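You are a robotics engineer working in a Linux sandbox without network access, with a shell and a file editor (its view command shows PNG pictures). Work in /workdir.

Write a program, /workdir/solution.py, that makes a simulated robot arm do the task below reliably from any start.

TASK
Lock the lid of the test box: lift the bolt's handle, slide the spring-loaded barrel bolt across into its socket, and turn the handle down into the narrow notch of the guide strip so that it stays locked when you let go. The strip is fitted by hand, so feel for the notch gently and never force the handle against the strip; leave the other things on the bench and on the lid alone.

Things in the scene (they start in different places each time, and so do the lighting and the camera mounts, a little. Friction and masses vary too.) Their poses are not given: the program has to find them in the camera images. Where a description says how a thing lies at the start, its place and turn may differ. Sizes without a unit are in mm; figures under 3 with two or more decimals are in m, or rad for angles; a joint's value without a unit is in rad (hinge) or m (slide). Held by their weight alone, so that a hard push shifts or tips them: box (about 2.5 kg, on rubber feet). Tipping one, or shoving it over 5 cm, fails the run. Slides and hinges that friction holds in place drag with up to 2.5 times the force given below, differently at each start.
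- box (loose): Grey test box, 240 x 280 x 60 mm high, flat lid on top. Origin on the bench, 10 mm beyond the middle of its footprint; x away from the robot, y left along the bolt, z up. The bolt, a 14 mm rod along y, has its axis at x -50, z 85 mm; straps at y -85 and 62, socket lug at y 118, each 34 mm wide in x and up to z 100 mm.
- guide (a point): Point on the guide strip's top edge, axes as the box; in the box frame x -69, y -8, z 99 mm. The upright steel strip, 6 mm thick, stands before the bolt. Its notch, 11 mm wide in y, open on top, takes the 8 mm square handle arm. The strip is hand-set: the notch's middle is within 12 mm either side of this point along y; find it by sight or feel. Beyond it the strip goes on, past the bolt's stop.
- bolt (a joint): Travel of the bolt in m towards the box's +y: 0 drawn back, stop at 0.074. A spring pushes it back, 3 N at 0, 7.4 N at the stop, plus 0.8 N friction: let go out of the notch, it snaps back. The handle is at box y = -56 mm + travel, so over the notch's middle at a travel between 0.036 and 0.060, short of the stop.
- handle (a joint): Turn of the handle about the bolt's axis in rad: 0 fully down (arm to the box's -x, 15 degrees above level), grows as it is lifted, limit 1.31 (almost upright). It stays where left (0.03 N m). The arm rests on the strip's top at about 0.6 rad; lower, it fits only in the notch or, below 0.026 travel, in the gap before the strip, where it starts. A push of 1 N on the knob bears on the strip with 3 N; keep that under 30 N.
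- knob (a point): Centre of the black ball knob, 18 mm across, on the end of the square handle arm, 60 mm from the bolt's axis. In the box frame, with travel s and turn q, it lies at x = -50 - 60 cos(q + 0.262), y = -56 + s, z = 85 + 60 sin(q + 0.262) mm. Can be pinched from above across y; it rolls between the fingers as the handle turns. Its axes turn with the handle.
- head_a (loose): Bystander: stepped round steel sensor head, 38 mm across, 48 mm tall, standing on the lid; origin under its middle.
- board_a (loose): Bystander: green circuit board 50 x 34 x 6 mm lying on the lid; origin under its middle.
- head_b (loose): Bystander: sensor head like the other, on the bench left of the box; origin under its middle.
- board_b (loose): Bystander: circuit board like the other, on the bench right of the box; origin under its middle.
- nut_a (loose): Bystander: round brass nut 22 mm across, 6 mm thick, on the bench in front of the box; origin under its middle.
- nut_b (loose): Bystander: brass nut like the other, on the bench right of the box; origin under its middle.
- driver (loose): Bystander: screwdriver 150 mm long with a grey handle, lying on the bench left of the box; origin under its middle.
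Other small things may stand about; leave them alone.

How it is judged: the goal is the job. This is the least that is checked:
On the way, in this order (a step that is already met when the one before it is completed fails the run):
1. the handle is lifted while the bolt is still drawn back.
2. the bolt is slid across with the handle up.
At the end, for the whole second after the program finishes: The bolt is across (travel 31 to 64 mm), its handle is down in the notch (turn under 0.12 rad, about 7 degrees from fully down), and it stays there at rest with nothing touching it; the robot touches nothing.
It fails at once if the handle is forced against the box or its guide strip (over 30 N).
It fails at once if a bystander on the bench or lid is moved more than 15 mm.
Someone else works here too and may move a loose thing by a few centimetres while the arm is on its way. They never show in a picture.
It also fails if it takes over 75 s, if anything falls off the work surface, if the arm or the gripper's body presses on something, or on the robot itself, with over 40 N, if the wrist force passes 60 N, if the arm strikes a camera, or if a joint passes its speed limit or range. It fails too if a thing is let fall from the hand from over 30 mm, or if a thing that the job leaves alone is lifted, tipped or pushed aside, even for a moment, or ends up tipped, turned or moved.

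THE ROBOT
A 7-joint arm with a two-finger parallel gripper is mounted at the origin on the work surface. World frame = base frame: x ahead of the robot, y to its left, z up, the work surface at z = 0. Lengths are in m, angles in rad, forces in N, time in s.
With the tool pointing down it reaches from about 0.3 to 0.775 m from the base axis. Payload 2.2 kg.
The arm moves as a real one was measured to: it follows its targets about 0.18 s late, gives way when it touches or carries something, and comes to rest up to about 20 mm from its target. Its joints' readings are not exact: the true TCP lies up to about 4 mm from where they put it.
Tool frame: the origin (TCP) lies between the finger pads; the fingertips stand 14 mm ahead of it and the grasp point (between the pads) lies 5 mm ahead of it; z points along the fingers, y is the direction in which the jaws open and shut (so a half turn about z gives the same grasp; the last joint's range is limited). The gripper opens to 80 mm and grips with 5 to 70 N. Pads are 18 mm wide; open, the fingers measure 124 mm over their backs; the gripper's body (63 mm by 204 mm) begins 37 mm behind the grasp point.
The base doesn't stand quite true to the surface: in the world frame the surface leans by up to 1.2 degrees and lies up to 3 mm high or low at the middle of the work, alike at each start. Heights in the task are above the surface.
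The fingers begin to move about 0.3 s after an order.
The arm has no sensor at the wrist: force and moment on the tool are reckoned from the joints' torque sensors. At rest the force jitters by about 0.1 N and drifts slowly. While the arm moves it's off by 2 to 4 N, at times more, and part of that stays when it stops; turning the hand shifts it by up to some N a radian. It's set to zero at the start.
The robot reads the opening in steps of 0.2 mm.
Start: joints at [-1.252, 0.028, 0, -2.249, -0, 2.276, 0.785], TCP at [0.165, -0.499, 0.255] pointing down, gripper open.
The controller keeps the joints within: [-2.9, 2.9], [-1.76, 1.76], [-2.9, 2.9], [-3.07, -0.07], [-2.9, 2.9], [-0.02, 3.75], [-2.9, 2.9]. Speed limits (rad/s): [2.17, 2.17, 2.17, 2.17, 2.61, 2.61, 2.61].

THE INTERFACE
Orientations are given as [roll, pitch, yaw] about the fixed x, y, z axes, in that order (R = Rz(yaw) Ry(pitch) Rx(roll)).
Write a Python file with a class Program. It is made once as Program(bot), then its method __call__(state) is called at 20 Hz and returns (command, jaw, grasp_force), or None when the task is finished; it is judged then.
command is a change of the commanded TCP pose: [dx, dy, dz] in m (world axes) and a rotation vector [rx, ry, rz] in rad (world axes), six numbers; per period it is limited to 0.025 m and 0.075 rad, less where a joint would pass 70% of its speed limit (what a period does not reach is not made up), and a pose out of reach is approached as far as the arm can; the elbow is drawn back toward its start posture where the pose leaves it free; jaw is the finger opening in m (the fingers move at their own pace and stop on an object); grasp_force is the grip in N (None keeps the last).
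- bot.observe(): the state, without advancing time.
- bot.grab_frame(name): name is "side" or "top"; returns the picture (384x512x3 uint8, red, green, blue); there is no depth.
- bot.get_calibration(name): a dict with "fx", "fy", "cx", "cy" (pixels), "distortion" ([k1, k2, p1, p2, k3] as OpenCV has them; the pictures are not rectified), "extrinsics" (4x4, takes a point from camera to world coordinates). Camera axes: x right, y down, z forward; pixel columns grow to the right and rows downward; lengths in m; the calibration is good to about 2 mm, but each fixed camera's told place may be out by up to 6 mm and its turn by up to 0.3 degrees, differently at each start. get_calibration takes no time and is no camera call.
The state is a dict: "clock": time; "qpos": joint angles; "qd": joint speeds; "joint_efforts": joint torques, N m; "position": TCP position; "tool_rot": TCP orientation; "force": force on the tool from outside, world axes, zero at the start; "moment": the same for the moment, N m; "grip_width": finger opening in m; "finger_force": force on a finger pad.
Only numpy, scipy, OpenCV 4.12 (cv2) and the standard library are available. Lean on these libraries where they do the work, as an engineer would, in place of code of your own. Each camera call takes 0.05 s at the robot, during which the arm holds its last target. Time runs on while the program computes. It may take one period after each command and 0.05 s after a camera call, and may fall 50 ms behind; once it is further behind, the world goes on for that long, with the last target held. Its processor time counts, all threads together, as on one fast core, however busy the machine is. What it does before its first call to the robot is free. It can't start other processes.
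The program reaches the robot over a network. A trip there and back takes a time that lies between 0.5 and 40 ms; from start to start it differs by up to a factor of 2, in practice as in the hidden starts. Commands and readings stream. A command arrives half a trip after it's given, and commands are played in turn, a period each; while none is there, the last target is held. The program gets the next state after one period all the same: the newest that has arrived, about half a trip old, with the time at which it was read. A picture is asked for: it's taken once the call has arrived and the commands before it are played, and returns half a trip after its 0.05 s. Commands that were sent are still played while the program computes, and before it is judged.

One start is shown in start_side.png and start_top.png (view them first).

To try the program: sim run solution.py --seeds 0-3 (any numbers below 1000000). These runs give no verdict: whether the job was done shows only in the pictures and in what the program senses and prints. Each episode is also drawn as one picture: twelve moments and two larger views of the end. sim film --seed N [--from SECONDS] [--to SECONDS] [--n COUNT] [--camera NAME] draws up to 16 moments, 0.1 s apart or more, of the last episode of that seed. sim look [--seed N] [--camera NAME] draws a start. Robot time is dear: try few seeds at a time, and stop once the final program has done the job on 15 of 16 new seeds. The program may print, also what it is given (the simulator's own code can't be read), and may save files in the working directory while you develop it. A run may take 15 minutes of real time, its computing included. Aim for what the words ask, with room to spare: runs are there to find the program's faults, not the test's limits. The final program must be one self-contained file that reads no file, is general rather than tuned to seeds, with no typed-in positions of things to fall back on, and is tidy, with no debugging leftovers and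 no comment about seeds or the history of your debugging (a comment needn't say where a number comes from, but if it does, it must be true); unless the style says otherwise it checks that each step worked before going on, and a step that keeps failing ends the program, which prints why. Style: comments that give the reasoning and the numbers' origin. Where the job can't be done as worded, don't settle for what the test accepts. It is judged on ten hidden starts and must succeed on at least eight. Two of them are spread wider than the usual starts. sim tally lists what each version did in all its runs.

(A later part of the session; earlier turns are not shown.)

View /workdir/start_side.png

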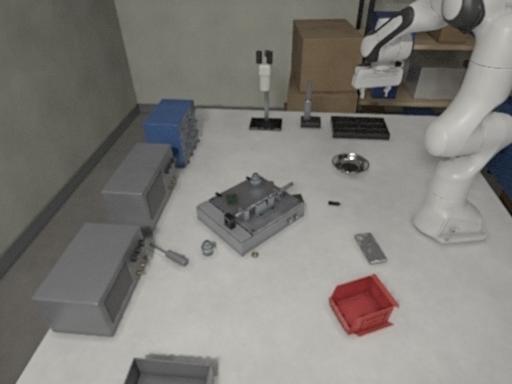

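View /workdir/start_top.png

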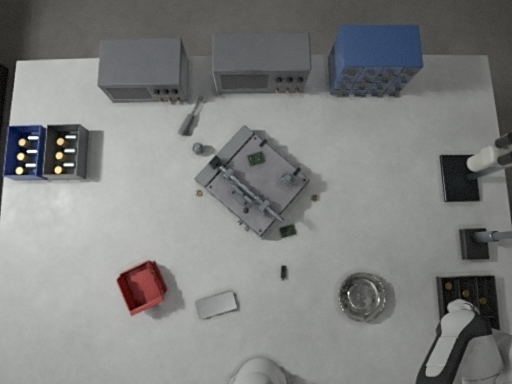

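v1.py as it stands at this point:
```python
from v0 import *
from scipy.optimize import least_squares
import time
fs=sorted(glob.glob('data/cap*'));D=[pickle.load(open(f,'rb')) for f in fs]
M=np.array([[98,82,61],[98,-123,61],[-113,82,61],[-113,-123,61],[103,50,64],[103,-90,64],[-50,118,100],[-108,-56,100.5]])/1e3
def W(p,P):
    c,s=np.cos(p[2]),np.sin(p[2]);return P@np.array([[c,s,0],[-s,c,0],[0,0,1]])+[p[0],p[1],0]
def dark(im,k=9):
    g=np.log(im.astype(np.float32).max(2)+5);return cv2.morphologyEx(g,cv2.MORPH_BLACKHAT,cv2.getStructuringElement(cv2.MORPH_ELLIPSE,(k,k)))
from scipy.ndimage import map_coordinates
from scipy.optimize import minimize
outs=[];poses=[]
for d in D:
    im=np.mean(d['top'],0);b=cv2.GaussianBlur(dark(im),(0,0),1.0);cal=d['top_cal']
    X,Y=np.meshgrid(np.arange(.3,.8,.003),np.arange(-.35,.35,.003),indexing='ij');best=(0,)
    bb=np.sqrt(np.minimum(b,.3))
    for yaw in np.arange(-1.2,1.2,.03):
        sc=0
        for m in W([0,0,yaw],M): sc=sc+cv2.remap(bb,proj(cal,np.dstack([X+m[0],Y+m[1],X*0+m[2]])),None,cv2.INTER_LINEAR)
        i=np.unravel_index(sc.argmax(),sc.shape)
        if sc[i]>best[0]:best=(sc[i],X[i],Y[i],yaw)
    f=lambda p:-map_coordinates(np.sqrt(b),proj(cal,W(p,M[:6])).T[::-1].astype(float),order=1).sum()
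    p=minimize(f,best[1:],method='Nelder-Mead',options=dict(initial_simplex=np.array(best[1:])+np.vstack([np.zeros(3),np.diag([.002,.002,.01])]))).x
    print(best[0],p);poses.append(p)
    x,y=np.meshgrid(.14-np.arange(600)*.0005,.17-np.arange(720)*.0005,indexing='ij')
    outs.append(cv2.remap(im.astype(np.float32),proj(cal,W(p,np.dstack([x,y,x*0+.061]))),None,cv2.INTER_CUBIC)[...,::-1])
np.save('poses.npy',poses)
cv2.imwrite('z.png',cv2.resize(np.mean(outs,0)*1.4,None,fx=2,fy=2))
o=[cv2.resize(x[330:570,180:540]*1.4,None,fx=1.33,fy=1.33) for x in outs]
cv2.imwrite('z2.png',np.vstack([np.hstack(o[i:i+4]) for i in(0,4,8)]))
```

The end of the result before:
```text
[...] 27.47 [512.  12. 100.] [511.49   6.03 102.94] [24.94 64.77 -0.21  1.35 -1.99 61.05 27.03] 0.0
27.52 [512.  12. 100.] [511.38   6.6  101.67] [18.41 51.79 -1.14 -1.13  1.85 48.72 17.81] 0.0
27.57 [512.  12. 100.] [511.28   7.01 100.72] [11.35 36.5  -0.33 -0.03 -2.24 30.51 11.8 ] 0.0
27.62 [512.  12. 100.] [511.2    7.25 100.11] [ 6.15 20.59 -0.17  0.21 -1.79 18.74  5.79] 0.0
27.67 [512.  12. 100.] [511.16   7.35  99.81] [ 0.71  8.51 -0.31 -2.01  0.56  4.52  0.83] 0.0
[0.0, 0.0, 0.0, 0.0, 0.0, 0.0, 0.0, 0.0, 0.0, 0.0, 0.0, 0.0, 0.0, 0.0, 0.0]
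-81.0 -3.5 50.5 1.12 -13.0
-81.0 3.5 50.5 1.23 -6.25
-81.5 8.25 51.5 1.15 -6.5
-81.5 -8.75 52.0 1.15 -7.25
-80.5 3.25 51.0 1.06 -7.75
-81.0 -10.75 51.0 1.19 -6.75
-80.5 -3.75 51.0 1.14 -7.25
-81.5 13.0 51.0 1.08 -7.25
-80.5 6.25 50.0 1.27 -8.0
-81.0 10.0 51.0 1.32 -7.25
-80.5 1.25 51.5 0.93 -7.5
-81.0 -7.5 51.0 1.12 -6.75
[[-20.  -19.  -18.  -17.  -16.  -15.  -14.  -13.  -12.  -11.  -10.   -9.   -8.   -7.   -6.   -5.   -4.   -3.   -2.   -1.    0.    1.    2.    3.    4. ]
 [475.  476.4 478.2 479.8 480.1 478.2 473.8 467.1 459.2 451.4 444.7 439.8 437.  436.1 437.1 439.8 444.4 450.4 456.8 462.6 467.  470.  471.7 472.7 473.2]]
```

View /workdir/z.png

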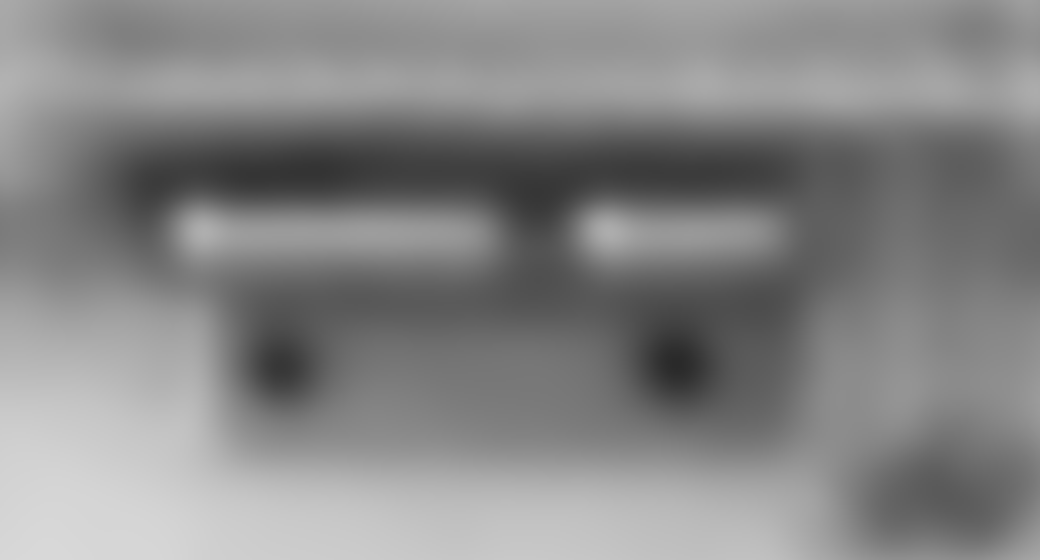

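```bash
cd /workdir; cat > solution.py <<'E'
"""Lock the test box: lift the bolt's handle, slide it across, turn it down into the notch.

The cameras place the box to about a centimetre, which is too coarse for an 18 mm ball between
18 mm pads. So the fingers first touch the box once along each of its axes. The handle is then
led along its arc, yielding to force, and lowered where the notch was seen. If it lands on the
strip instead, it is slid to and fro under a light push until it drops in.

Units are m, rad, N and s. Figures of the box and gripper are from the task's description
unless a comment says that they were measured.
"""
from collections import deque

import cv2
import numpy as np
from scipy.ndimage import map_coordinates
from scipy.optimize import minimize
from scipy.spatial.transform import Rotation

MM = 1e-3
DT = 0.05
UP = np.array([0.0, 0.0, 1.0])

# The bolt, in the box frame.
AXIS = np.array([-50, -56, 85]) * MM          # where the handle joins the drawn-back bolt
ARM, ARM_SLOPE = 60 * MM, 0.262
KNOB_WIDTH, ROD_WIDTH = 18 * MM, 14 * MM
STRAP_TOP = np.array([-50, -85, 100]) * MM
NOTCH_TRAVELS = (36 * MM, 60 * MM)
# The rod's free tail was measured in pictures to reach from the strap to y = -158 mm.
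ROD_TAIL = np.array([-50, -126, 85]) * MM

# Marks that look dark in any light, and places that stay bare; box frame, measured in pictures.
SCREWS = np.array([[x, y, 61] for x in (95.5, -115.3) for y in (80.7, -124.3)]) * MM
HINGES = np.array([[100, 50.5, 62], [100, -89.5, 62]]) * MM
SOCKET = np.array([-50, 118, 98]) * MM
BARE = np.array([[-5, y, 60] for y in (-100, -60, -20, 20, 60)]
                + [[x, 118, 60] for x in (-110, 0, 40, 80)]
                + [[-112, y, 60] for y in (-95, 20, 55)]) * MM
# The two screws in the strip's foot move with it; their y is counted from the notch's middle.
FOOT_SCREWS = np.array([[-81, -17.0, 64], [-81, 34.0, 64]]) * MM

TIP, PAD = 14 * MM, 5 * MM    # fingertips and the pads' middle, ahead of the TCP
PROBE_JAW = 50 * MM           # leaves 16 mm each side of the knob for the camera's error
GRIP = 15.0                   # outweighs the spring (7.4 N), yet lets the ball roll

# The arm was measured to act like a spring of about 0.7 N/mm behind a 0.2 s delay, with up to
# 13 mm of dead travel from joint friction. These gains keep both loops well damped.
DELAY_STEPS = 4
GAIN = 2.0                    # 1/s, on the position error
STUCK_GAIN = 3.0              # 1/s more while an axis stands still, to cross the dead travel
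YIELD = 2 * MM                # m/s of giving way per N

RAISED = 1.0                  # 20 mm of arc clear of the strip (0.6), 18 mm short of the limit
IN_NOTCH = 0.45               # below the strip's top by twice the error of the estimated turn
PUSH = 3.5                    # on the knob; about 10 N on the strip, a third of what is allowed
SIDE_LIMIT = 12.0             # spring and friction need up to 9.4 N
TIME_LIMIT = 73.0


class Failure(Exception):
    """A step did not work; the message says why."""


def to_world(pose, points):
    """Box-frame points in the world, for a box at pose (x, y, yaw)."""
    return Rotation.from_euler("z", pose[2]).apply(points) + [pose[0], pose[1], 0.0]


def knob_at(turn, travel=0.0):
    """The knob's centre in the box frame."""
    angle = turn + ARM_SLOPE
    return AXIS + [-ARM * np.cos(angle), travel, ARM * np.sin(angle)]


def smooth_steps(duration):
    """Shares of a move, one per period, that start and end at rest."""
    u = np.linspace(0, 1, int(np.ceil(duration / DT)) + 1)
    return np.diff(u * u * (3 - 2 * u))


def excess(value, limit):
    """The part of a value that lies outside +-limit."""
    return value - np.clip(value, -limit, limit)


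class View:
    """One camera's picture, reduced to how much darker each spot is than its surroundings."""

    def __init__(self, bot, name, frames):
        self.cal = bot.get_calibration(name)
        picture = np.mean([bot.grab_frame(name) for _ in range(frames)], axis=0)
        # In the logarithm, contrast does not depend on how bright the light is.
        grey = np.log(picture.max(axis=2) + 5).astype(np.float32)
        # At about 3.3 mm a pixel, screws are 2 pixels wide, the other marks up to 11.
        self.fine = self.darkness(grey, 5, 0.7)
        self.coarse = self.darkness(grey, 13, 1.2)

    @staticmethod
    def darkness(grey, size, blur):
        disc = cv2.getStructuringElement(cv2.MORPH_ELLIPSE, (size, size))
        return cv2.GaussianBlur(cv2.morphologyEx(grey, cv2.MORPH_BLACKHAT, disc), (0, 0), blur)

    def sample(self, image, points, order=3):
        """The image's values where the given world points appear."""
        cal = self.cal
        inverse = np.linalg.inv(cal["extrinsics"])
        matrix = np.array([[cal["fx"], 0, cal["cx"]], [0, cal["fy"], cal["cy"]], [0, 0, 1]])
        pixels, _ = cv2.projectPoints(points.reshape(-1, 3), cv2.Rodrigues(inverse[:3, :3])[0],
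                                      inverse[:3, 3], matrix, np.asarray(cal["distortion"]))
        values = map_coordinates(image, pixels[:, 0, ::-1].T, order=order, prefilter=False)
        return values.reshape(points.shape[:-1])

    def votes(self, centre, reach, step, yaws):
        """How well the marks fit, by (yaw, x, y), for a grid of box poses about a centre.

        Each mark's vote saturates at 1 (at the contrast such a mark usually has), so that one
        very dark thing cannot stand in for the whole pattern.
        """
        fine, coarse = np.tanh(self.fine / 0.12), np.tanh(self.coarse / 0.4)
        layers = [(fine, SCREWS), (coarse, np.vstack([HINGES, SOCKET, knob_at(0.15)])),
                  (-fine / 2 - coarse / 4, BARE)]
        half, margin = round(reach / step), round(0.18 / step)    # marks lie within 0.18 m
        size = 2 * half + 1
        ticks = np.arange(-half - margin, half + margin + 1) * step
        x, y = np.meshgrid(centre[0] + ticks, centre[1] + ticks, indexing="ij")
        total = np.zeros((len(yaws), size, size), np.float32)
        for image, marks in layers:
            for z in np.unique(marks[:, 2]):
                plane = self.sample(image, np.dstack([x, y, np.full_like(x, z)]), order=1)
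                for k, yaw in enumerate(yaws):
                    cells = to_world((0, 0, yaw), marks[marks[:, 2] == z]) / step
                    for i, j, _ in np.rint(cells).astype(int) + margin:
                        total[k] += plane[i:i + size, j:j + size]
        return total

    def search(self, centre, reach, step, yaws):
        """The best pose on the grid, and its votes."""
        votes = self.votes(centre, reach, step, yaws)
        return best_pose(votes, centre, step, yaws), votes.max()

    def refine(self, pose):
        """The nearest pose that puts screws and hinges on their darkest points."""
        def cost(p):
            return -(np.sqrt(self.sample(self.fine, to_world(p, SCREWS))).sum()
                     + np.sqrt(self.sample(self.coarse, to_world(p, HINGES))).sum() / 2)

        simplex = pose + np.vstack([np.zeros(3), np.diag([2 * MM, 2 * MM, 0.015])])
        options = {"initial_simplex": simplex, "xatol": 1e-4}
        return minimize(cost, pose, method="Nelder-Mead", options=options).x

    def knob_darkness(self, pose, knobs):
        """Darkness over the ball's face, for each of the given box-frame places of it."""
        face = np.vstack([np.eye(3), -np.eye(3)]) * KNOB_WIDTH / 4
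        return np.mean([self.sample(self.coarse, to_world(pose, knobs + d)) for d in face], axis=0)


def best_pose(votes, centre, step, yaws):
    k, i, j = np.unravel_index(votes.argmax(), votes.shape)
    half = votes.shape[1] // 2
    return np.array([centre[0] + (i - half) * step, centre[1] + (j - half) * step, yaws[k]])


class Survey:
    """Box pose, handle turn and notch travel, from pictures with the arm out of the way."""

    def __init__(self, bot):
        self.bot = bot
        top, side = View(bot, "top", 3), View(bot, "side", 3)
        # The search covers the arm's reach ahead, with the handle anywhere on the robot's side.
        rough, votes = top.search((0.6, 0.0), 0.36, 4 * MM, np.arange(-1.6, 1.6, 0.025))
        # The box was measured to get 6.4 to 7.3 of 8 votes, anything else under 4.9.
        if votes < 5.2:
            raise Failure(f"the box is not to be seen (best match {votes:.1f} of 8)")
        self.pose = top.refine(rough)
        # Each camera is off in its own way, so details are judged against its own box pose.
        self.side_pose, _ = side.search(self.pose, 24 * MM, 1.5 * MM, self.pose[2:])

        turns = np.arange(0, 0.6, 0.01)
        knobs = np.array([knob_at(turn) for turn in turns])
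        darkness = top.knob_darkness(self.pose, knobs) + side.knob_darkness(self.side_pose, knobs)
        self.turn = turns[darkness.argmax()]

        travels = np.arange(NOTCH_TRAVELS[0] - 2 * MM, NOTCH_TRAVELS[1] + 2 * MM, 0.2 * MM)
        notches = np.outer(AXIS[1] + travels, [0, 1, 0])
        darkness = sum(np.sqrt(top.sample(top.fine, to_world(self.pose, notches + screw)))
                       for screw in FOOT_SCREWS)
        self.notch = travels[darkness.argmax()]

    def box_moved(self):
        """Whether the marks that the arm leaves visible now fit better somewhere else."""
        step, turns = 3 * MM, np.arange(-12, 13) * 0.025
        votes = sum(View(self.bot, name, 1).votes(pose, 75 * MM, step, pose[2] + turns)
                    for name, pose in (("top", self.pose), ("side", self.side_pose)))
        shift = best_pose(votes, (0, 0), step, turns)
        return np.hypot(*shift[:2]) > 1.5 * step or abs(shift[2]) > 0.03

    def shows_locked(self, travel):
        """Whether the knob is seen down at this travel, and not back at the start."""
        top = View(self.bot, "top", 2)
        pose = top.refine(top.search(self.pose, 30 * MM, 3 * MM, self.pose[2:])[0])
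        places = [knob_at(0, travel)] + [knob_at(turn) for turn in np.arange(0, 1.3, 0.1)]
        return top.knob_darkness(pose, np.array(places)).argmax() == 0


class Program:
    """Runs the job as a generator that yields one pose change per period."""

    def __init__(self, bot):
        self.bot = bot
        self.state = None
        self.jaw = 80 * MM
        self.positions = deque(maxlen=4)
        self.forces = deque(maxlen=4)
        self.job = self.lock_box()

    def __call__(self, state):
        self.state = state
        self.positions.append(np.array(state["position"]))
        self.forces.append(np.array(state["force"]))
        try:
            if state["clock"] > TIME_LIMIT:
                raise Failure("out of time")
            return next(self.job), self.jaw, GRIP
        except Failure as failure:
            print(f"Stopped: {failure}")
        except StopIteration:
            print("The bolt is locked.")
        return None

    # ---- senses ----

    @property
    def position(self):
        return self.positions[-1]

    @property
    def velocity(self):
        return (self.positions[-1] - self.positions[0]) / (DT * (self.positions.maxlen - 1))

    @property
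    def force(self):
        return np.mean(self.forces, axis=0)

    # ---- free motion ----

    @staticmethod
    def command(shift, turn=(0, 0, 0)):
        return np.concatenate([shift, turn])

    def wait(self, duration):
        for _ in range(round(duration / DT)):
            yield np.zeros(6)

    @staticmethod
    def correction(error, velocity):
        """The speed at which to move the command so that the arm closes a position error."""
        stuck = velocity * np.sign(error) < 1.5 * MM
        boost = np.clip(STUCK_GAIN * error, -15 * MM, 15 * MM)
        return np.clip(GAIN * error, -30 * MM, 30 * MM) + stuck * boost

    def move(self, goal, yaw=None, speed=0.08, tolerance=3 * MM):
        """Go straight to a TCP position, pointing down at a yaw (None keeps the orientation)."""
        start, turn = self.position, np.zeros(3)
        if yaw is not None:
            now = Rotation.from_euler("xyz", self.state["tool_rot"])
            turn = (Rotation.from_euler("xyz", [np.pi, 0, yaw]) * now.inv()).as_rotvec()
        # 0.8 rad/s on average peaks at 0.06 rad a period, inside the command's limit.
        duration = max(0.5, np.linalg.norm(goal - start) / speed, np.linalg.norm(turn) / 0.8)
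        steps = smooth_steps(duration)
        path = deque([start] * (DELAY_STEPS + 1), maxlen=DELAY_STEPS + 1)
        force = self.force
        for share in np.concatenate([steps, np.zeros(round(4.0 / DT))]):
            if share == 0 and np.linalg.norm(goal - self.position) < tolerance:
                return
            # Free motion was measured to shift the force reading by up to 6 N.
            if np.linalg.norm(self.force - force) > 18:
                raise Failure("the hand ran into something")
            fix = self.correction(path[0] - self.position, self.velocity) * DT
            path.append(path[-1] + (goal - start) * share)
            yield self.command((goal - start) * share + fix, turn * share)
        if np.linalg.norm(goal - self.position) > 2 * tolerance:
            raise Failure(f"the arm does not get to {np.round(goal, 3)}")

    def set_jaw(self, width):
        self.jaw = width
        for _ in range(round(3.0 / DT)):
            if abs(self.state["grip_width"] - width) < 2 * MM:
                return
            yield np.zeros(6)
        raise Failure("the fingers are blocked")

    # ---- finding the box by sight and touch ----

    def place(self, point):
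        """A box-frame point in the robot's own coordinates, with what touch has added."""
        return to_world(self.survey.pose, point + self.offset)

    def direction(self, vector):
        return to_world((0, 0, self.survey.pose[2]), vector)

    def find_box(self):
        """Survey the box, and end with shut fingers above the strap, turned across the rod."""
        for _ in range(3):
            self.survey = Survey(self.bot)
            self.offset = np.zeros(3)
            yield from self.wait(DT)
            self.jaw = 0.0
            # The fingertips travel 60 mm over the strap, well above all that is on the lid.
            above = self.place(STRAP_TOP) + UP * (TIP + 60 * MM)
            yield from self.move(above, self.survey.pose[2] + np.pi / 2, 0.2, 8 * MM)
            yield from self.move(above - UP * 38 * MM)
            if not self.survey.box_moved():
                return
            print("The box has been moved; looking again.")
            yield from self.stand_aside()
        raise Failure("the box does not stay in its place")

    def stand_aside(self):
        """Rise and swing to the right, out of both cameras' view of the box."""
        yield from self.move(np.append(self.position[:2], 0.2), speed=0.12, tolerance=15 * MM)
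        bearing = np.arctan2(self.survey.pose[1], self.survey.pose[0]) - 0.75
        aside = np.array([0.45 * np.cos(bearing), 0.45 * np.sin(bearing), 0.22])
        yield from self.move(aside, speed=0.25, tolerance=20 * MM)

    def touch_strap(self):
        """Feel the height of the box by setting the fingertips down on the strap."""
        strap = self.place(STRAP_TOP) + UP * TIP
        speed, readings = 12 * MM, deque(maxlen=20)
        while self.position[2] > strap[2] - 15 * MM:
            # The reading wanders by 2 N or so; a touch adds 8 N a second and stops the arm.
            readings.append(self.force[2])
            rise = readings[-1] - min(readings)
            if rise > 4.0 and self.velocity[2] > -speed / 4:
                self.offset[2] += self.position[2] - strap[2]
                yield self.command(UP * 12 * MM)    # takes back the push and the dead travel
                return
            fix = self.correction(strap - self.position, self.velocity)
            yield self.command(np.append(fix[:2], -speed) * DT)
        raise Failure("the fingers found no strap under them")

    def feel_middle(self, point, width, axis):
        """Close the jaws on a part of known width until a finger touches; correct one axis.

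        With the arm at rest the force is quiet, and its sign tells which finger has touched.
        """
        along = self.direction(np.eye(3)[axis])
        yield from self.wait(0.3)
        readings = deque(maxlen=8)
        for _ in range(round(3.5 / DT)):
            opening = self.state["grip_width"]
            readings.append(self.state["force"] @ along)
            change = readings[-1] - readings[0]
            if self.state["finger_force"] > 0.3:
                side = -np.sign(change)
                middle = self.position @ along + side * (opening - width) / 2
                self.offset[axis] += middle - self.place(point) @ along
                self.jaw = opening + 6 * MM
                return
            if opening < width - 2 * MM:
                break
            self.jaw = max(self.jaw - 20 * MM * DT, 0.0)
            yield np.zeros(6)
        raise Failure("the fingers closed on nothing")

    def feel_box(self):
        """Correct z on the strap and x on the rod's tail; end above the knob."""
        yield from self.touch_strap()
        clear = self.place(STRAP_TOP)[2] + TIP + 12 * MM
        self.jaw = PROBE_JAW
        yield from self.move(np.append(self.position[:2], clear), tolerance=6 * MM)
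        rod = self.place(ROD_TAIL) + UP * PAD
        yield from self.move(np.append(rod[:2], clear), tolerance=4 * MM)
        yield from self.set_jaw(PROBE_JAW)
        yield from self.move(rod, speed=0.04)
        yield from self.feel_middle(ROD_TAIL, ROD_WIDTH, 0)
        self.jaw = PROBE_JAW
        yield from self.wait(0.3)
        # The fingertips pass 21 mm above the ball's top.
        above = self.place(knob_at(self.survey.turn)) + UP * (TIP + 30 * MM)
        yield from self.move(np.append(rod[:2], above[2]), tolerance=8 * MM)
        yield from self.move(above, self.survey.pose[2])

    def grip_knob(self):
        """Correct y on the knob itself, centre the hand on it and pinch it."""
        knob = knob_at(self.survey.turn)
        yield from self.move(self.place(knob) + UP * PAD, speed=0.04, tolerance=2 * MM)
        yield from self.feel_middle(knob, KNOB_WIDTH, 1)
        yield from self.move(self.place(knob) + UP * PAD, tolerance=1.2 * MM)
        yield from self.wait(0.3)
        self.free_force = self.force
        self.jaw = 0.0
        yield from self.wait(1.0)
        self.check_grip()
        # The ball stays where the pads took it, so its arc is reckoned from the hand's place.
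        miss = self.position - self.place(knob)
        across = self.direction([0, 1, 0])
        self.pivot = self.place(AXIS) + miss - across * (miss @ across)

    def check_grip(self):
        if abs(self.state["grip_width"] - KNOB_WIDTH) > 3 * MM:
            raise Failure("the knob is not between the fingers")

    # ---- working the bolt ----

    def handle(self):
        """The handle's turn and the bolt's travel, from where the hand is."""
        x, y, z = to_world((0, 0, -self.survey.pose[2]), self.position - self.pivot)
        return np.arctan2(z, -x) - ARM_SLOPE, y

    def handle_axes(self):
        """Rows: the world directions of lifting, of sliding, and outward along the handle."""
        angle = self.handle()[0] + ARM_SLOPE
        sin, cos = np.sin(angle), np.cos(angle)
        return self.direction([[sin, 0, cos], [0, 1, 0], [-cos, 0, sin]])

    def load(self):
        """The force on the hand along the handle's axes."""
        return self.handle_axes() @ (self.force - self.free_force)

    def lead(self, lift, slide):
        """One period's command for the given speeds of the knob, yielding to excess force."""
        self.check_grip()
        # Along the handle the bolt decides where the knob goes, so the hand yields freely.
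        give = YIELD * excess(self.load(), np.array([7.0, SIDE_LIMIT, 1.0]))
        return self.command((np.array([lift, slide, 0.0]) + give) @ self.handle_axes() * DT)

    def servo(self, turn, travel):
        """The knob's speeds (lift, slide) that close in on a turn and a travel."""
        error = (np.array([turn, travel]) - self.handle()) * [ARM, 1]
        return self.correction(error, self.handle_axes()[:2] @ self.velocity)

    def carry(self, goal, duration, tolerance, what):
        """Bring the handle to a (turn, travel), each within its tolerance."""
        start = np.array(self.handle())
        path = deque([start] * (DELAY_STEPS + 1), maxlen=DELAY_STEPS + 1)
        for share in np.concatenate([smooth_steps(duration), np.zeros(round(5.0 / DT))]):
            if share == 0 and np.all(np.abs(np.subtract(goal, self.handle())) < tolerance):
                return
            step = (goal - start) * share
            speeds = self.servo(*path[0]) + step * [ARM, 1] / DT
            path.append(path[-1] + step)
            yield self.lead(*speeds)
        raise Failure(f"could not {what}")

    def press(self, travel, drag):
        """One period of lowering the handle, slowing to a halt as it meets PUSH above its drag."""
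        lift = np.clip(1.5 * YIELD * (self.load()[0] - drag - PUSH), -12 * MM, 12 * MM)
        return self.lead(lift, self.servo(0, travel)[1])

    def lower(self, travel, drag, stop=-np.inf):
        """Lower the handle until it comes to rest against something or passes a turn."""
        turns = deque(maxlen=round(0.5 / DT))
        for _ in range(round(9.0 / DT)):
            turns.append(self.handle()[0])
            still = len(turns) == turns.maxlen and (turns[0] - turns[-1]) * ARM < 0.5 * MM
            if turns[-1] < stop or (still and self.load()[0] - drag > 0.7 * PUSH):
                return
            yield self.press(travel, drag)
        raise Failure("the handle neither goes down nor comes to rest")

    def measure_drag(self, travel):
        """Lower the handle in free air and return the force reading that this takes."""
        readings = deque(maxlen=8)
        for _ in range(round(5.0 / DT)):
            readings.append(self.load()[0])
            if self.handle()[0] < 0.8:
                return np.median(readings)
            yield self.lead(-12 * MM, self.servo(0, travel)[1])
        raise Failure("the handle does not turn down")

    def sweep(self, drag):
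        """Slide the handle along the strip's top, ever wider, until it drops; return its travel."""
        resting, travel = self.handle()
        for reach in np.array([3, -3, 7, -7, 26, -26]) * MM:
            end = np.clip(self.survey.notch + reach, NOTCH_TRAVELS[0] - 2 * MM, NOTCH_TRAVELS[1] + 2 * MM)
            for _ in range(round(10.0 / DT)):
                turn, now = self.handle()
                if turn < resting - 0.04:
                    return now
                if (now - end) * np.sign(reach) > -0.5 * MM:
                    break
                # A target 1.5 mm ahead gives 3 mm/s: a second over the notch's 3 mm of play.
                yield self.press(now + 1.5 * MM * np.sign(reach), drag)
        raise Failure("found no notch in the strip")

    def seat_handle(self):
        """Turn the handle down through the notch to its stop."""
        travel = self.survey.notch
        drag = yield from self.measure_drag(travel)
        for _ in range(4):
            yield from self.lower(travel, drag, stop=IN_NOTCH)
            if self.handle()[0] < IN_NOTCH:
                break
            travel = yield from self.sweep(drag)
        yield from self.lower(self.handle()[1], drag)
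        if self.handle()[0] > 0.15:
            raise Failure("the handle sticks before it is fully down")
        return drag

    def release(self, drag):
        """Hand the spring's load over to the notch's wall, then let go; return the travel."""
        seated = self.handle()[1]
        for _ in range(round(4.0 / DT)):
            travel = self.handle()[1]
            if travel < seated - 6 * MM:
                raise Failure("the notch does not hold the bolt")
            if self.load()[1] > -1.0:
                break
            yield self.lead(0.0, -8 * MM)
        yield from self.set_jaw(PROBE_JAW)
        return travel

    def lock_box(self):
        yield from self.find_box()
        yield from self.feel_box()
        yield from self.grip_knob()
        yield from self.carry(np.array([RAISED, 0.0]), 2.0, (0.06, 4 * MM), "lift the handle")
        yield from self.carry(np.array([RAISED, self.survey.notch]), 2.5, (0.1, 1 * MM), "slide the bolt")
        drag = yield from self.seat_handle()
        travel = yield from self.release(drag)
        yield from self.stand_aside()
        if not self.survey.shows_locked(travel):
            raise Failure("the knob is not seen in the locked place")
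E
cat > tail.py <<'E'

import pickle as _pk, time as _t
_P=Program
class Program(_P):
    def __init__(s,bot):
        super().__init__(bot);s.L=[];s.cmd=np.zeros(3);s.last='';s.ims=[];s.t0=None
        g=bot.grab_frame
        class B:
            def get_calibration(_,n): return bot.get_calibration(n)
            def grab_frame(_,n):
                f=g(n);s.ims.append((s.state['clock'],n,f));return f
        s.bot=B()
    def __call__(s,st):
        r=super().__call__(st)
        g=s.job;n=[]
        while g is not None and g.gi_frame is not None: n.append(g.gi_code.co_name);g=g.gi_yieldfrom
        tag='/'.join(n[1:])
        if r is not None: s.cmd=s.cmd+r[0][:3]
        e=dict(st,tag=tag,cmd=s.cmd.copy(),jaw=s.jaw)
        if hasattr(s,'pivot'): e['h']=s.handle();e['load']=s.load()
        if hasattr(s,'offset'): e['off']=s.offset.copy()
        s.L.append(e)
        if r is None:
            sv=getattr(s,'survey',None);key='none'
            if sv:
                key='%d_%d'%(sv.pose[0]*1e3,sv.pose[1]*1e3)
                print('pose',sv.pose.round(3),'side',((sv.side_pose-sv.pose)[:2]*1e3).round(1),'turn %.2f notch %.1f'%(sv.turn,sv.notch*1e3),'off',(s.offset*1e3).round(1),key)
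            T={}
            for a,b in zip(s.L,s.L[1:]):
                k=a['tag'].split('/');k=k[1] if k[0]=='seat_handle' else k[0];T[k]=T.get(k,0)+b['clock']-a['clock']
            print(' '.join('%s %.1f'%x for x in T.items()))
            H=[l for l in s.L if 'h' in l and not l['tag'].startswith('stand') and l['tag'] and 'set_jaw' not in l['tag']]
            if H:
                print('end q %.3f s %.1f; load min'%(H[-1]['h'][0],H[-1]['h'][1]*1e3),np.min([l['load'] for l in H],0).round(1),'max',np.max([l['load'] for l in H],0).round(1),'width %.1f..%.1f'%(min(l['grip_width'] for l in H)*1e3,max(l['grip_width'] for l in H)*1e3))
            _pk.dump((s.L,s.ims,{c:s.bot.get_calibration(c) for c in('top','side')}),open('/workdir/data/run_%s.pkl'%key,'wb'))
        return r
E
cat > show.py <<'E'
import pickle,sys,numpy as np
np.set_printoptions(precision=1,suppress=True,linewidth=200,floatmode='fixed')
L=pickle.load(open('data/run_%s.pkl'%sys.argv[1],'rb'))[0];a,b,n=float(sys.argv[2]),float(sys.argv[3]),int(sys.argv[4])
for l in L[::n]:
    if a<=l['clock']<=b:
        s='%.2f %s'%(l['clock'],l['tag'][-18:]),l['position']*1e3,'lead',(l['cmd']+L[0]['position']-l['position'])*1e3
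        if 'h' in l: print(*s,'q %.3f s %.1f'%(l['h'][0],l['h'][1]*1e3),l['load'],'%.1f %.1f'%(l['grip_width']*1e3,l['finger_force']))
        else: print(*s,l['force'],'%.1f %.1f'%(l['grip_width']*1e3,l['finger_force']))
E
cat > vt.py <<'E'
from solution import *
import pickle,glob,time
class B:
    def __init__(s,d):s.d=d;s.i=0
    def get_calibration(s,n):return s.d[n+'_cal']
    def grab_frame(s,n):s.i+=1;return s.d[n][s.i%4]
for f,q in zip(sorted(glob.glob('data/cap*')),[.118,.142,.278,.14,.167,.113,.27,.163,.27,.112,.056,.267]):
    t=time.process_time();s=Survey(B(pickle.load(open(f,'rb'))));t1=time.process_time()
    print(s.pose.round(4),((s.side_pose-s.pose)*1e3).round(1),round(s.turn,2),q,round(s.notch*1e3,1),s.box_moved(),s.shows_locked(s.notch),round(t1-t,2),round(time.process_time()-t1,2))
E
python3 vt.py; cat solution.py tail.py > dev.py; sim run dev.py --seeds 2
```

```text
[0.5165 0.1221 0.3457] [ 4.5 -7.5  0. ] 0.13 0.118 44.2 False False 0.32 0.13
[ 0.6277 -0.0263  0.0378] [1.5 9.  0. ] 0.19 0.142 51.0 False False 0.29 0.13
[0.6713 0.0363 0.1467] [-6.   4.5  0. ] 0.27 0.278 55.8 False False 0.3 0.13
[5.447e-01 2.000e-04 3.467e-01] [0.  1.5 0. ] 0.15 0.14 38.8 False False 0.29 0.13
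[ 0.681   0.0458 -0.2572] [0.  1.5 0. ] 0.17 0.167 50.6 False False 0.29 0.13
[0.6089 0.0308 0.0312] [1.5 4.5 0. ] 0.11 0.113 36.8 False False 0.29 0.13
[ 0.62   -0.0249 -0.1057] [1.5 4.5 0. ] 0.27 0.27 43.6 False False 0.29 0.13
[ 0.6099 -0.0778  0.1401] [1.5 3.  0. ] 0.18 0.163 60.6 False False 0.29 0.13
[0.5875 0.0589 0.0919] [-4.5 13.5  0. ] 0.28 0.27 53.8 False False 0.29 0.13
[0.615  0.1751 0.5783] [-3.  -4.5  0. ] 0.11 0.112 57.4 False False 0.29 0.12
[ 0.588  -0.1289 -0.4464] [-1.5 13.5  0. ] 0.09 0.056 48.6 False False 0.32 0.14
[ 0.6299 -0.0742 -0.1234] [15.  -1.5  0. ] 0.28 0.267 39.8 False False 0.29 0.12
seed 2: ran (20.81 s, 0.28 s of it while the program computed)
  peaks (forces smoothed over 0.04 s; joint_speed as a share of its limit): {'wrist_N': 13.37, 'joint_speed': 0.47}
  printed:
    Stopped: the fingers closed on nothing
    pose [ 0.628 -0.026  0.038] side [1.5 9. ] turn 0.19 notch 51.0 off [ 9.3  0.  -4.7] 627_-26
    find_box 5.2 feel_box 10.7 grip_knob 3.6
seed 2 drawn, picture: /workdir/pics/film_14_2.png
1 run
```

```bash
cd /workdir; python3 show.py 627_-26 4 21 3
```

View /workdir/pics/film_14_2.png

```text
4.08 find_box/move [ 567.4 -128.1  176.2] lead [17.2  7.6  1.1] [-2.1  0.1  1.0] 0.5 0.0
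4.23 find_box/move [ 575.6 -119.2  175.5] lead [10.7  1.1  1.4] [-3.7  0.7  1.9] 0.5 0.0
4.38 find_box/move [ 580.2 -114.5  174.9] lead [ 5.8 -3.8 -6.4] [-1.3  0.5  2.0] 0.5 0.0
4.53 find_box/move [ 580.8 -114.3  172.5] lead [  4.2  -4.5 -20.0] [-1.2  1.8  3.9] 0.5 0.0
4.68 find_box/move [ 578.6 -115.4  163.4] lead [  7.2  -2.4 -23.6] [-1.2  1.3  4.1] 0.5 0.0
4.83 find_box/move [ 578.4 -115.7  148.6] lead [  8.5  -1.1 -11.0] [-0.6  1.6  2.1] 0.5 0.0
4.98 find_box/move [ 578.3 -114.7  136.3] lead [10.5 -1.6  0.6] [-1.1  1.1  1.3] 0.5 0.0
5.13 find_box/move [ 579.5 -114.0  133.4] lead [10.2 -2.0  5.3] [-1.8  1.3  1.0] 0.5 0.0
5.40 el_box/touch_strap [ 583.4 -113.9  136.0] lead [ 5.3 -1.5  0.8] [-3.3  1.6  0.7] 0.5 0.0
5.55 el_box/touch_strap [ 583.4 -114.4  135.9] lead [ 3.3 -0.2 -0.8] [-3.5  1.8  0.9] 0.5 0.0
5.70 el_box/touch_strap [ 583.1 -114.9  135.3] lead [ 2.9  1.5 -2.0] [-3.0  1.9  1.5] 0.5 0.0
5.85 el_box/touch_strap [ 582.8 -114.3  134.1] lead [ 2.7  1.8 -2.6] [-2.9  1.3  2.3] 0.5 0.0
6.00 el_box/touch_strap [ 582.7 -113.0  132.4] lead [ 1.7  0.6 -2.8] [-3.1  1.5  2.6] 0.5 0.0
6.15 el_box/touch_strap [ 582.8 -112.4  130.6] lead [ 0.2 -0.4 -2.8] [-2.8  1.8  2.6] 0.5 0.0
6.30 el_box/touch_strap [ 582.7 -112.8  128.9] lead [-1.1 -0.3 -2.8] [-1.9  1.2  2.4] 0.5 0.0
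6.45 el_box/touch_strap [ 581.9 -113.6  127.0] lead [-0.6  0.7 -2.7] [-2.2  1.6  2.3] 0.5 0.0
6.60 el_box/touch_strap [ 580.9 -113.9  125.2] lead [ 0.2  1.6 -2.7] [-2.7  1.3  1.9] 0.5 0.0
6.75 el_box/touch_strap [ 580.5 -113.5  123.5] lead [ 0.9  1.5 -2.8] [-2.1  1.4  1.8] 0.5 0.0
6.90 el_box/touch_strap [ 580.5 -112.7  121.8] lead [ 1.3  0.6 -2.9] [-2.2  1.2  1.9] 0.5 0.0
7.05 el_box/touch_strap [ 580.6 -112.3  120.0] lead [ 1.5 -0.3 -2.9] [-2.6  1.1  2.3] 0.5 0.0
7.20 el_box/touch_strap [ 580.5 -112.6  118.1] lead [ 1.9 -0.5 -2.9] [-3.4  1.6  2.4] 0.5 0.0
7.35 el_box/touch_strap [ 580.3 -113.2  116.3] lead [ 2.4  0.1 -2.8] [-3.7  2.2  2.2] 0.5 0.0
7.50 el_box/touch_strap [ 580.2 -113.5  114.4] lead [ 3.0  0.6 -2.8] [-3.8  2.4  2.0] 0.5 0.0
7.65 el_box/touch_strap [ 580.2 -113.3  112.6] lead [ 3.5  0.6 -2.8] [-4.1  1.8  1.9] 0.5 0.0
7.80 el_box/touch_strap [ 580.3 -112.8  110.8] lead [ 4.0 -0.0 -2.7] [-3.9  1.9  1.3] 0.5 0.0
7.95 el_box/touch_strap [ 580.3 -112.6  109.4] lead [ 4.4 -0.6 -3.2] [-5.7  1.5  5.4] 0.5 1.7
8.10 el_box/touch_strap [ 580.3 -112.6  109.3] lead [ 4.7 -0.8  7.7] [-6.5  2.1  7.6] 0.5 3.0
8.25 feel_box/move [ 580.4 -112.6  109.6] lead [ 4.6 -0.8 10.0] [-4.1  1.7  1.3] 0.5 0.0
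8.40 feel_box/move [ 581.2 -113.1  110.3] lead [ 3.3 -0.1 14.0] [-4.1  1.7  0.5] 0.5 0.0
8.55 feel_box/move [ 582.3 -113.4  112.5] lead [ 1.0  0.8 15.8] [-3.9  1.1 -1.0] 5.9 0.0
8.70 feel_box/move [ 583.9 -113.5  116.8] lead [-2.0  0.3 12.2] [-4.1  0.8 -1.4] 20.2 0.0
8.85 feel_box/move [ 585.2 -113.5  120.4] lead [ -4.4 -11.0   8.0] [-3.1  0.5 -1.3] 35.2 0.0
9.00 feel_box/move [ 584.7 -117.3  121.1] lead [ -5.3 -23.0   6.0] [-2.1  2.2 -0.9] 48.4 0.0
9.15 feel_box/move [ 582.1 -129.1  120.9] lead [ -2.8 -22.8   5.3] [-2.5  1.7 -0.7] 49.9 0.0
9.30 feel_box/move [ 578.6 -144.1  120.9] lead [ 3.1 -9.6  4.8] [-2.8  0.9 -1.0] 49.9 0.0
9.45 feel_box/move [ 576.6 -153.1  121.1] lead [ 9.0 -1.1  4.7] [-3.7  0.9 -0.0] 49.9 0.0
9.60 feel_box/move [ 577.9 -154.1  122.7] lead [10.0 -0.1  2.6] [-4.5  1.1 -0.3] 49.9 0.0
9.75 feel_box/move [ 580.4 -154.8  124.3] lead [ 7.8  0.7 -0.7] [-4.5  1.1  0.4] 49.9 0.0
9.90 feel_box/move [ 581.9 -155.0  123.7] lead [ 5.2  1.3 -5.1] [-4.7  0.8  0.1] 49.9 0.0
10.05 feel_box/move [ 581.2 -154.4  120.5] lead [ 5.2  0.9 -8.8] [-3.8  0.6  1.2] 49.9 0.0
10.20 feel_box/move [ 579.5 -153.7  115.3] lead [  7.7  -0.2 -11.7] [-2.8  0.3  0.7] 49.9 0.0
10.35 feel_box/move [ 578.1 -153.1  108.6] lead [ 11.3  -1.5 -13.2] [-2.9  0.6  0.3] 49.9 0.0
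10.50 feel_box/move [ 578.8 -153.2  100.8] lead [ 12.7  -2.2 -11.9] [-4.0  0.2 -0.1] 49.9 0.0
10.65 feel_box/move [ 580.9 -153.6   92.7] lead [11.3 -2.2 -6.7] [-3.0  0.6  0.3] 49.9 0.0
10.80 x/feel_middle/wait [ 582.8 -154.0   86.6] lead [ 9.4 -1.8 -0.6] [-2.6  0.7  0.6] 49.9 0.0
10.95 x/feel_middle/wait [ 583.9 -154.2   84.3] lead [ 8.4 -1.5  1.7] [-2.8  0.0 -0.1] 49.9 0.0
11.10 el_box/feel_middle [ 584.6 -154.4   84.7] lead [ 7.7 -1.4  1.3] [-2.8 -0.1 -0.1] 49.9 0.0
11.25 el_box/feel_middle [ 585.0 -154.5   84.9] lead [ 7.3 -1.3  1.1] [-3.1  0.1 -0.2] 49.9 0.0
11.40 el_box/feel_middle [ 585.0 -154.4   84.9] lead [ 7.3 -1.4  1.1] [-3.0  0.1 -0.1] 49.5 0.0
11.55 el_box/feel_middle [ 585.0 -154.4   84.9] lead [ 7.3 -1.4  1.1] [-3.1 -0.1 -0.1] 46.8 0.0
11.70 el_box/feel_middle [ 585.0 -154.3   84.9] lead [ 7.3 -1.4  1.1] [-3.0 -0.1 -0.2] 43.6 0.0
11.85 el_box/feel_middle [ 585.0 -154.3   84.9] lead [ 7.3 -1.5  1.1] [-3.0 -0.1 -0.1] 40.6 0.0
12.00 el_box/feel_middle [ 585.0 -154.3   84.9] lead [ 7.3 -1.5  1.1] [-2.9 -0.1 -0.1] 37.7 0.0
12.15 el_box/feel_middle [ 585.0 -154.3   84.9] lead [ 7.3 -1.4  1.1] [-2.9 -0.1 -0.1] 34.7 0.0
12.30 el_box/feel_middle [ 585.0 -154.3   84.9] lead [ 7.3 -1.4  1.1] [-2.9 -0.1 -0.1] 31.6 0.0
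12.45 el_box/feel_middle [ 585.0 -154.3   84.9] lead [ 7.3 -1.4  1.1] [-2.9 -0.1 -0.1] 28.6 0.0
12.60 feel_box/wait [ 584.3 -154.5   84.7] lead [ 8.0 -1.3  1.3] [-11.2   1.9   6.8] 25.7 4.2
12.75 feel_box/wait [ 582.9 -154.7   84.6] lead [ 9.4 -1.1  1.3] [-12.2   2.1   7.1] 22.7 4.9
12.90 feel_box/move [ 583.3 -154.5   85.0] lead [ 8.8 -1.3  6.4] [-2.9 -0.5 -0.5] 27.2 0.0
13.05 feel_box/move [ 584.9 -154.3   85.9] lead [ 5.6 -1.6 18.3] [-3.1 -0.2 -1.1] 41.5 0.0
13.20 feel_box/move [ 587.6 -155.1   89.0] lead [-0.2 -0.5 33.1] [-4.3 -0.2 -1.8] 49.5 0.0
13.35 feel_box/move [ 590.2 -156.5   99.5] lead [-7.1  2.1 41.4] [-3.1 -0.1 -2.2] 49.9 0.0
13.50 feel_box/move [ 591.2 -157.2  118.4] lead [-12.9   5.0  36.4] [-4.1  0.5 -1.1] 49.9 0.0
13.65 feel_box/move [ 590.0 -156.9  138.9] lead [-15.6   6.5  19.6] [-1.1  1.9 -1.5] 49.9 0.0
13.80 feel_box/move [ 585.6 -154.9  151.7] lead [-11.8   5.1   6.2] [-0.8  1.1 -2.2] 49.9 0.0
13.95 feel_box/move [ 581.1 -152.9  153.9] lead [-6.0  4.0  0.3] [-0.3  0.8 -1.7] 49.9 0.0
14.10 feel_box/move [ 578.3 -151.9  151.5] lead [-2.0  5.3  1.0] [-0.7  1.1 -1.3] 49.9 0.0
14.25 feel_box/move [ 577.1 -151.1  150.3] lead [-0.7  9.6  1.9] [-0.2  0.8 -0.8] 49.9 0.0
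14.40 feel_box/move [ 577.6 -147.4  149.9] lead [-3.8 13.2  2.1] [-1.5  0.7  0.5] 49.9 0.0
14.55 feel_box/move [ 577.7 -140.7  148.6] lead [-10.3  14.5   3.7] [-1.9  0.8  0.1] 49.9 0.0
14.70 feel_box/move [ 575.8 -132.7  145.6] lead [-15.8  14.7   8.7] [-0.4 -0.0 -0.8] 49.9 0.0
14.85 feel_box/move [ 570.9 -124.8  144.2] lead [-18.8  14.7  14.0] [-1.2  0.7 -1.1] 49.9 0.0
15.00 feel_box/move [ 564.0 -117.0  146.8] lead [-19.3  14.5  13.6] [-1.3  2.2 -0.7] 49.9 0.0
15.15 feel_box/move [ 556.4 -109.3  151.5] lead [-18.1  13.6   8.8] [-2.2  1.5 -0.3] 49.9 0.0
15.30 feel_box/move [ 548.8 -102.0  154.2] lead [-15.4  11.9   3.7] [ 0.2  1.7 -0.8] 49.9 0.0
15.45 feel_box/move [542.1 -95.6 153.5] lead [-11.7   9.5   2.1] [0.7 1.4 1.8] 49.9 0.0
15.60 feel_box/move [537.1 -90.6 150.6] lead [-7.3  6.5  4.8] [-0.4  2.4  2.0] 49.9 0.0
15.75 feel_box/move [534.3 -87.7 148.4] lead [-3.2  3.9  8.1] [-0.7  1.1  0.7] 49.9 0.0
15.90 grip_knob/move [533.9 -87.2 148.5] lead [-2.0  3.6  8.8] [-0.5  2.3  0.8] 49.9 0.0
16.05 grip_knob/move [534.3 -87.2 149.9] lead [-2.5  3.8  2.9] [-1.3  2.3  1.1] 49.9 0.0
16.20 grip_knob/move [534.3 -87.1 150.0] lead [-2.5  4.0 -5.9] [-0.8  2.4  1.1] 49.9 0.0
16.35 grip_knob/move [532.9 -86.4 148.1] lead [ -0.4   3.4 -14.0] [-0.3  2.2  1.6] 49.9 0.0
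16.50 grip_knob/move [531.3 -85.0 142.2] lead [  3.3   1.3 -18.6] [0.5 2.5 2.0] 49.9 0.0
16.65 grip_knob/move [531.2 -84.8 132.2] lead [  6.2   0.1 -17.1] [-0.4  2.4  1.7] 49.9 0.0
16.80 grip_knob/move [531.0 -85.4 120.8] lead [ 9.5  0.4 -9.4] [-0.7  1.2  0.4] 49.9 0.0
16.95 grip_knob/move [530.7 -86.0 112.4] lead [13.1  0.9 -1.1] [-1.2  0.2  1.1] 49.9 0.0
17.10 grip_knob/move [532.9 -86.0 109.9] lead [11.8  1.1  2.4] [-1.5  0.9 -0.2] 49.9 0.0
17.25 b/feel_middle/wait [536.3 -85.8 110.9] lead [8.4 0.9 1.4] [-1.9  0.5 -1.3] 49.9 0.0
17.40 b/feel_middle/wait [537.7 -85.6 111.9] lead [7.0 0.7 0.4] [-2.2  0.9 -1.5] 49.9 0.0
17.55 p_knob/feel_middle [537.9 -85.5 111.9] lead [6.9 0.6 0.4] [-2.1  0.8 -1.9] 49.9 0.0
17.70 p_knob/feel_middle [537.8 -85.4 111.9] lead [6.9 0.5 0.5] [-1.9  0.7 -1.8] 49.9 0.0
17.85 p_knob/feel_middle [537.8 -85.3 111.8] lead [6.9 0.4 0.5] [-1.9  0.6 -1.7] 48.6 0.0
18.00 p_knob/feel_middle [537.9 -85.1 111.8] lead [6.9 0.2 0.6] [-1.9  0.7 -1.6] 45.6 0.0
18.15 p_knob/feel_middle [537.9 -85.0 111.7] lead [6.9 0.1 0.6] [-1.8  0.6 -1.4] 42.7 0.0
18.30 p_knob/feel_middle [537.9 -84.9 111.7] lead [ 6.9 -0.0  0.6] [-1.7  0.8 -1.1] 39.7 0.0
18.45 p_knob/feel_middle [537.9 -84.8 111.7] lead [ 6.9 -0.2  0.7] [-1.8  0.8 -1.0] 36.5 0.0
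18.60 p_knob/feel_middle [537.9 -84.6 111.6] lead [ 6.8 -0.3  0.7] [-1.8  0.9 -1.1] 33.6 0.0
18.75 p_knob/feel_middle [537.9 -84.5 111.6] lead [ 6.8 -0.4  0.7] [-1.7  0.8 -1.1] 30.6 0.0
18.90 p_knob/feel_middle [537.9 -84.4 111.6] lead [ 6.8 -0.5  0.7] [-1.7  1.0 -1.0] 27.7 0.0
19.05 p_knob/feel_middle [538.0 -84.4 111.6] lead [ 6.8 -0.6  0.7] [-1.7  1.0 -1.0] 24.7 0.0
19.20 p_knob/feel_middle [538.0 -84.3 111.6] lead [ 6.8 -0.6  0.7] [-1.8  1.2 -1.1] 21.6 0.0
19.35 p_knob/feel_middle [538.0 -84.2 111.6] lead [ 6.8 -0.7  0.7] [-1.6  1.1 -1.0] 18.6 0.0
19.50  [538.0 -84.1 111.6] lead [ 6.7 -0.8  0.8] [-1.5  1.2 -1.1] 15.7 0.0
```

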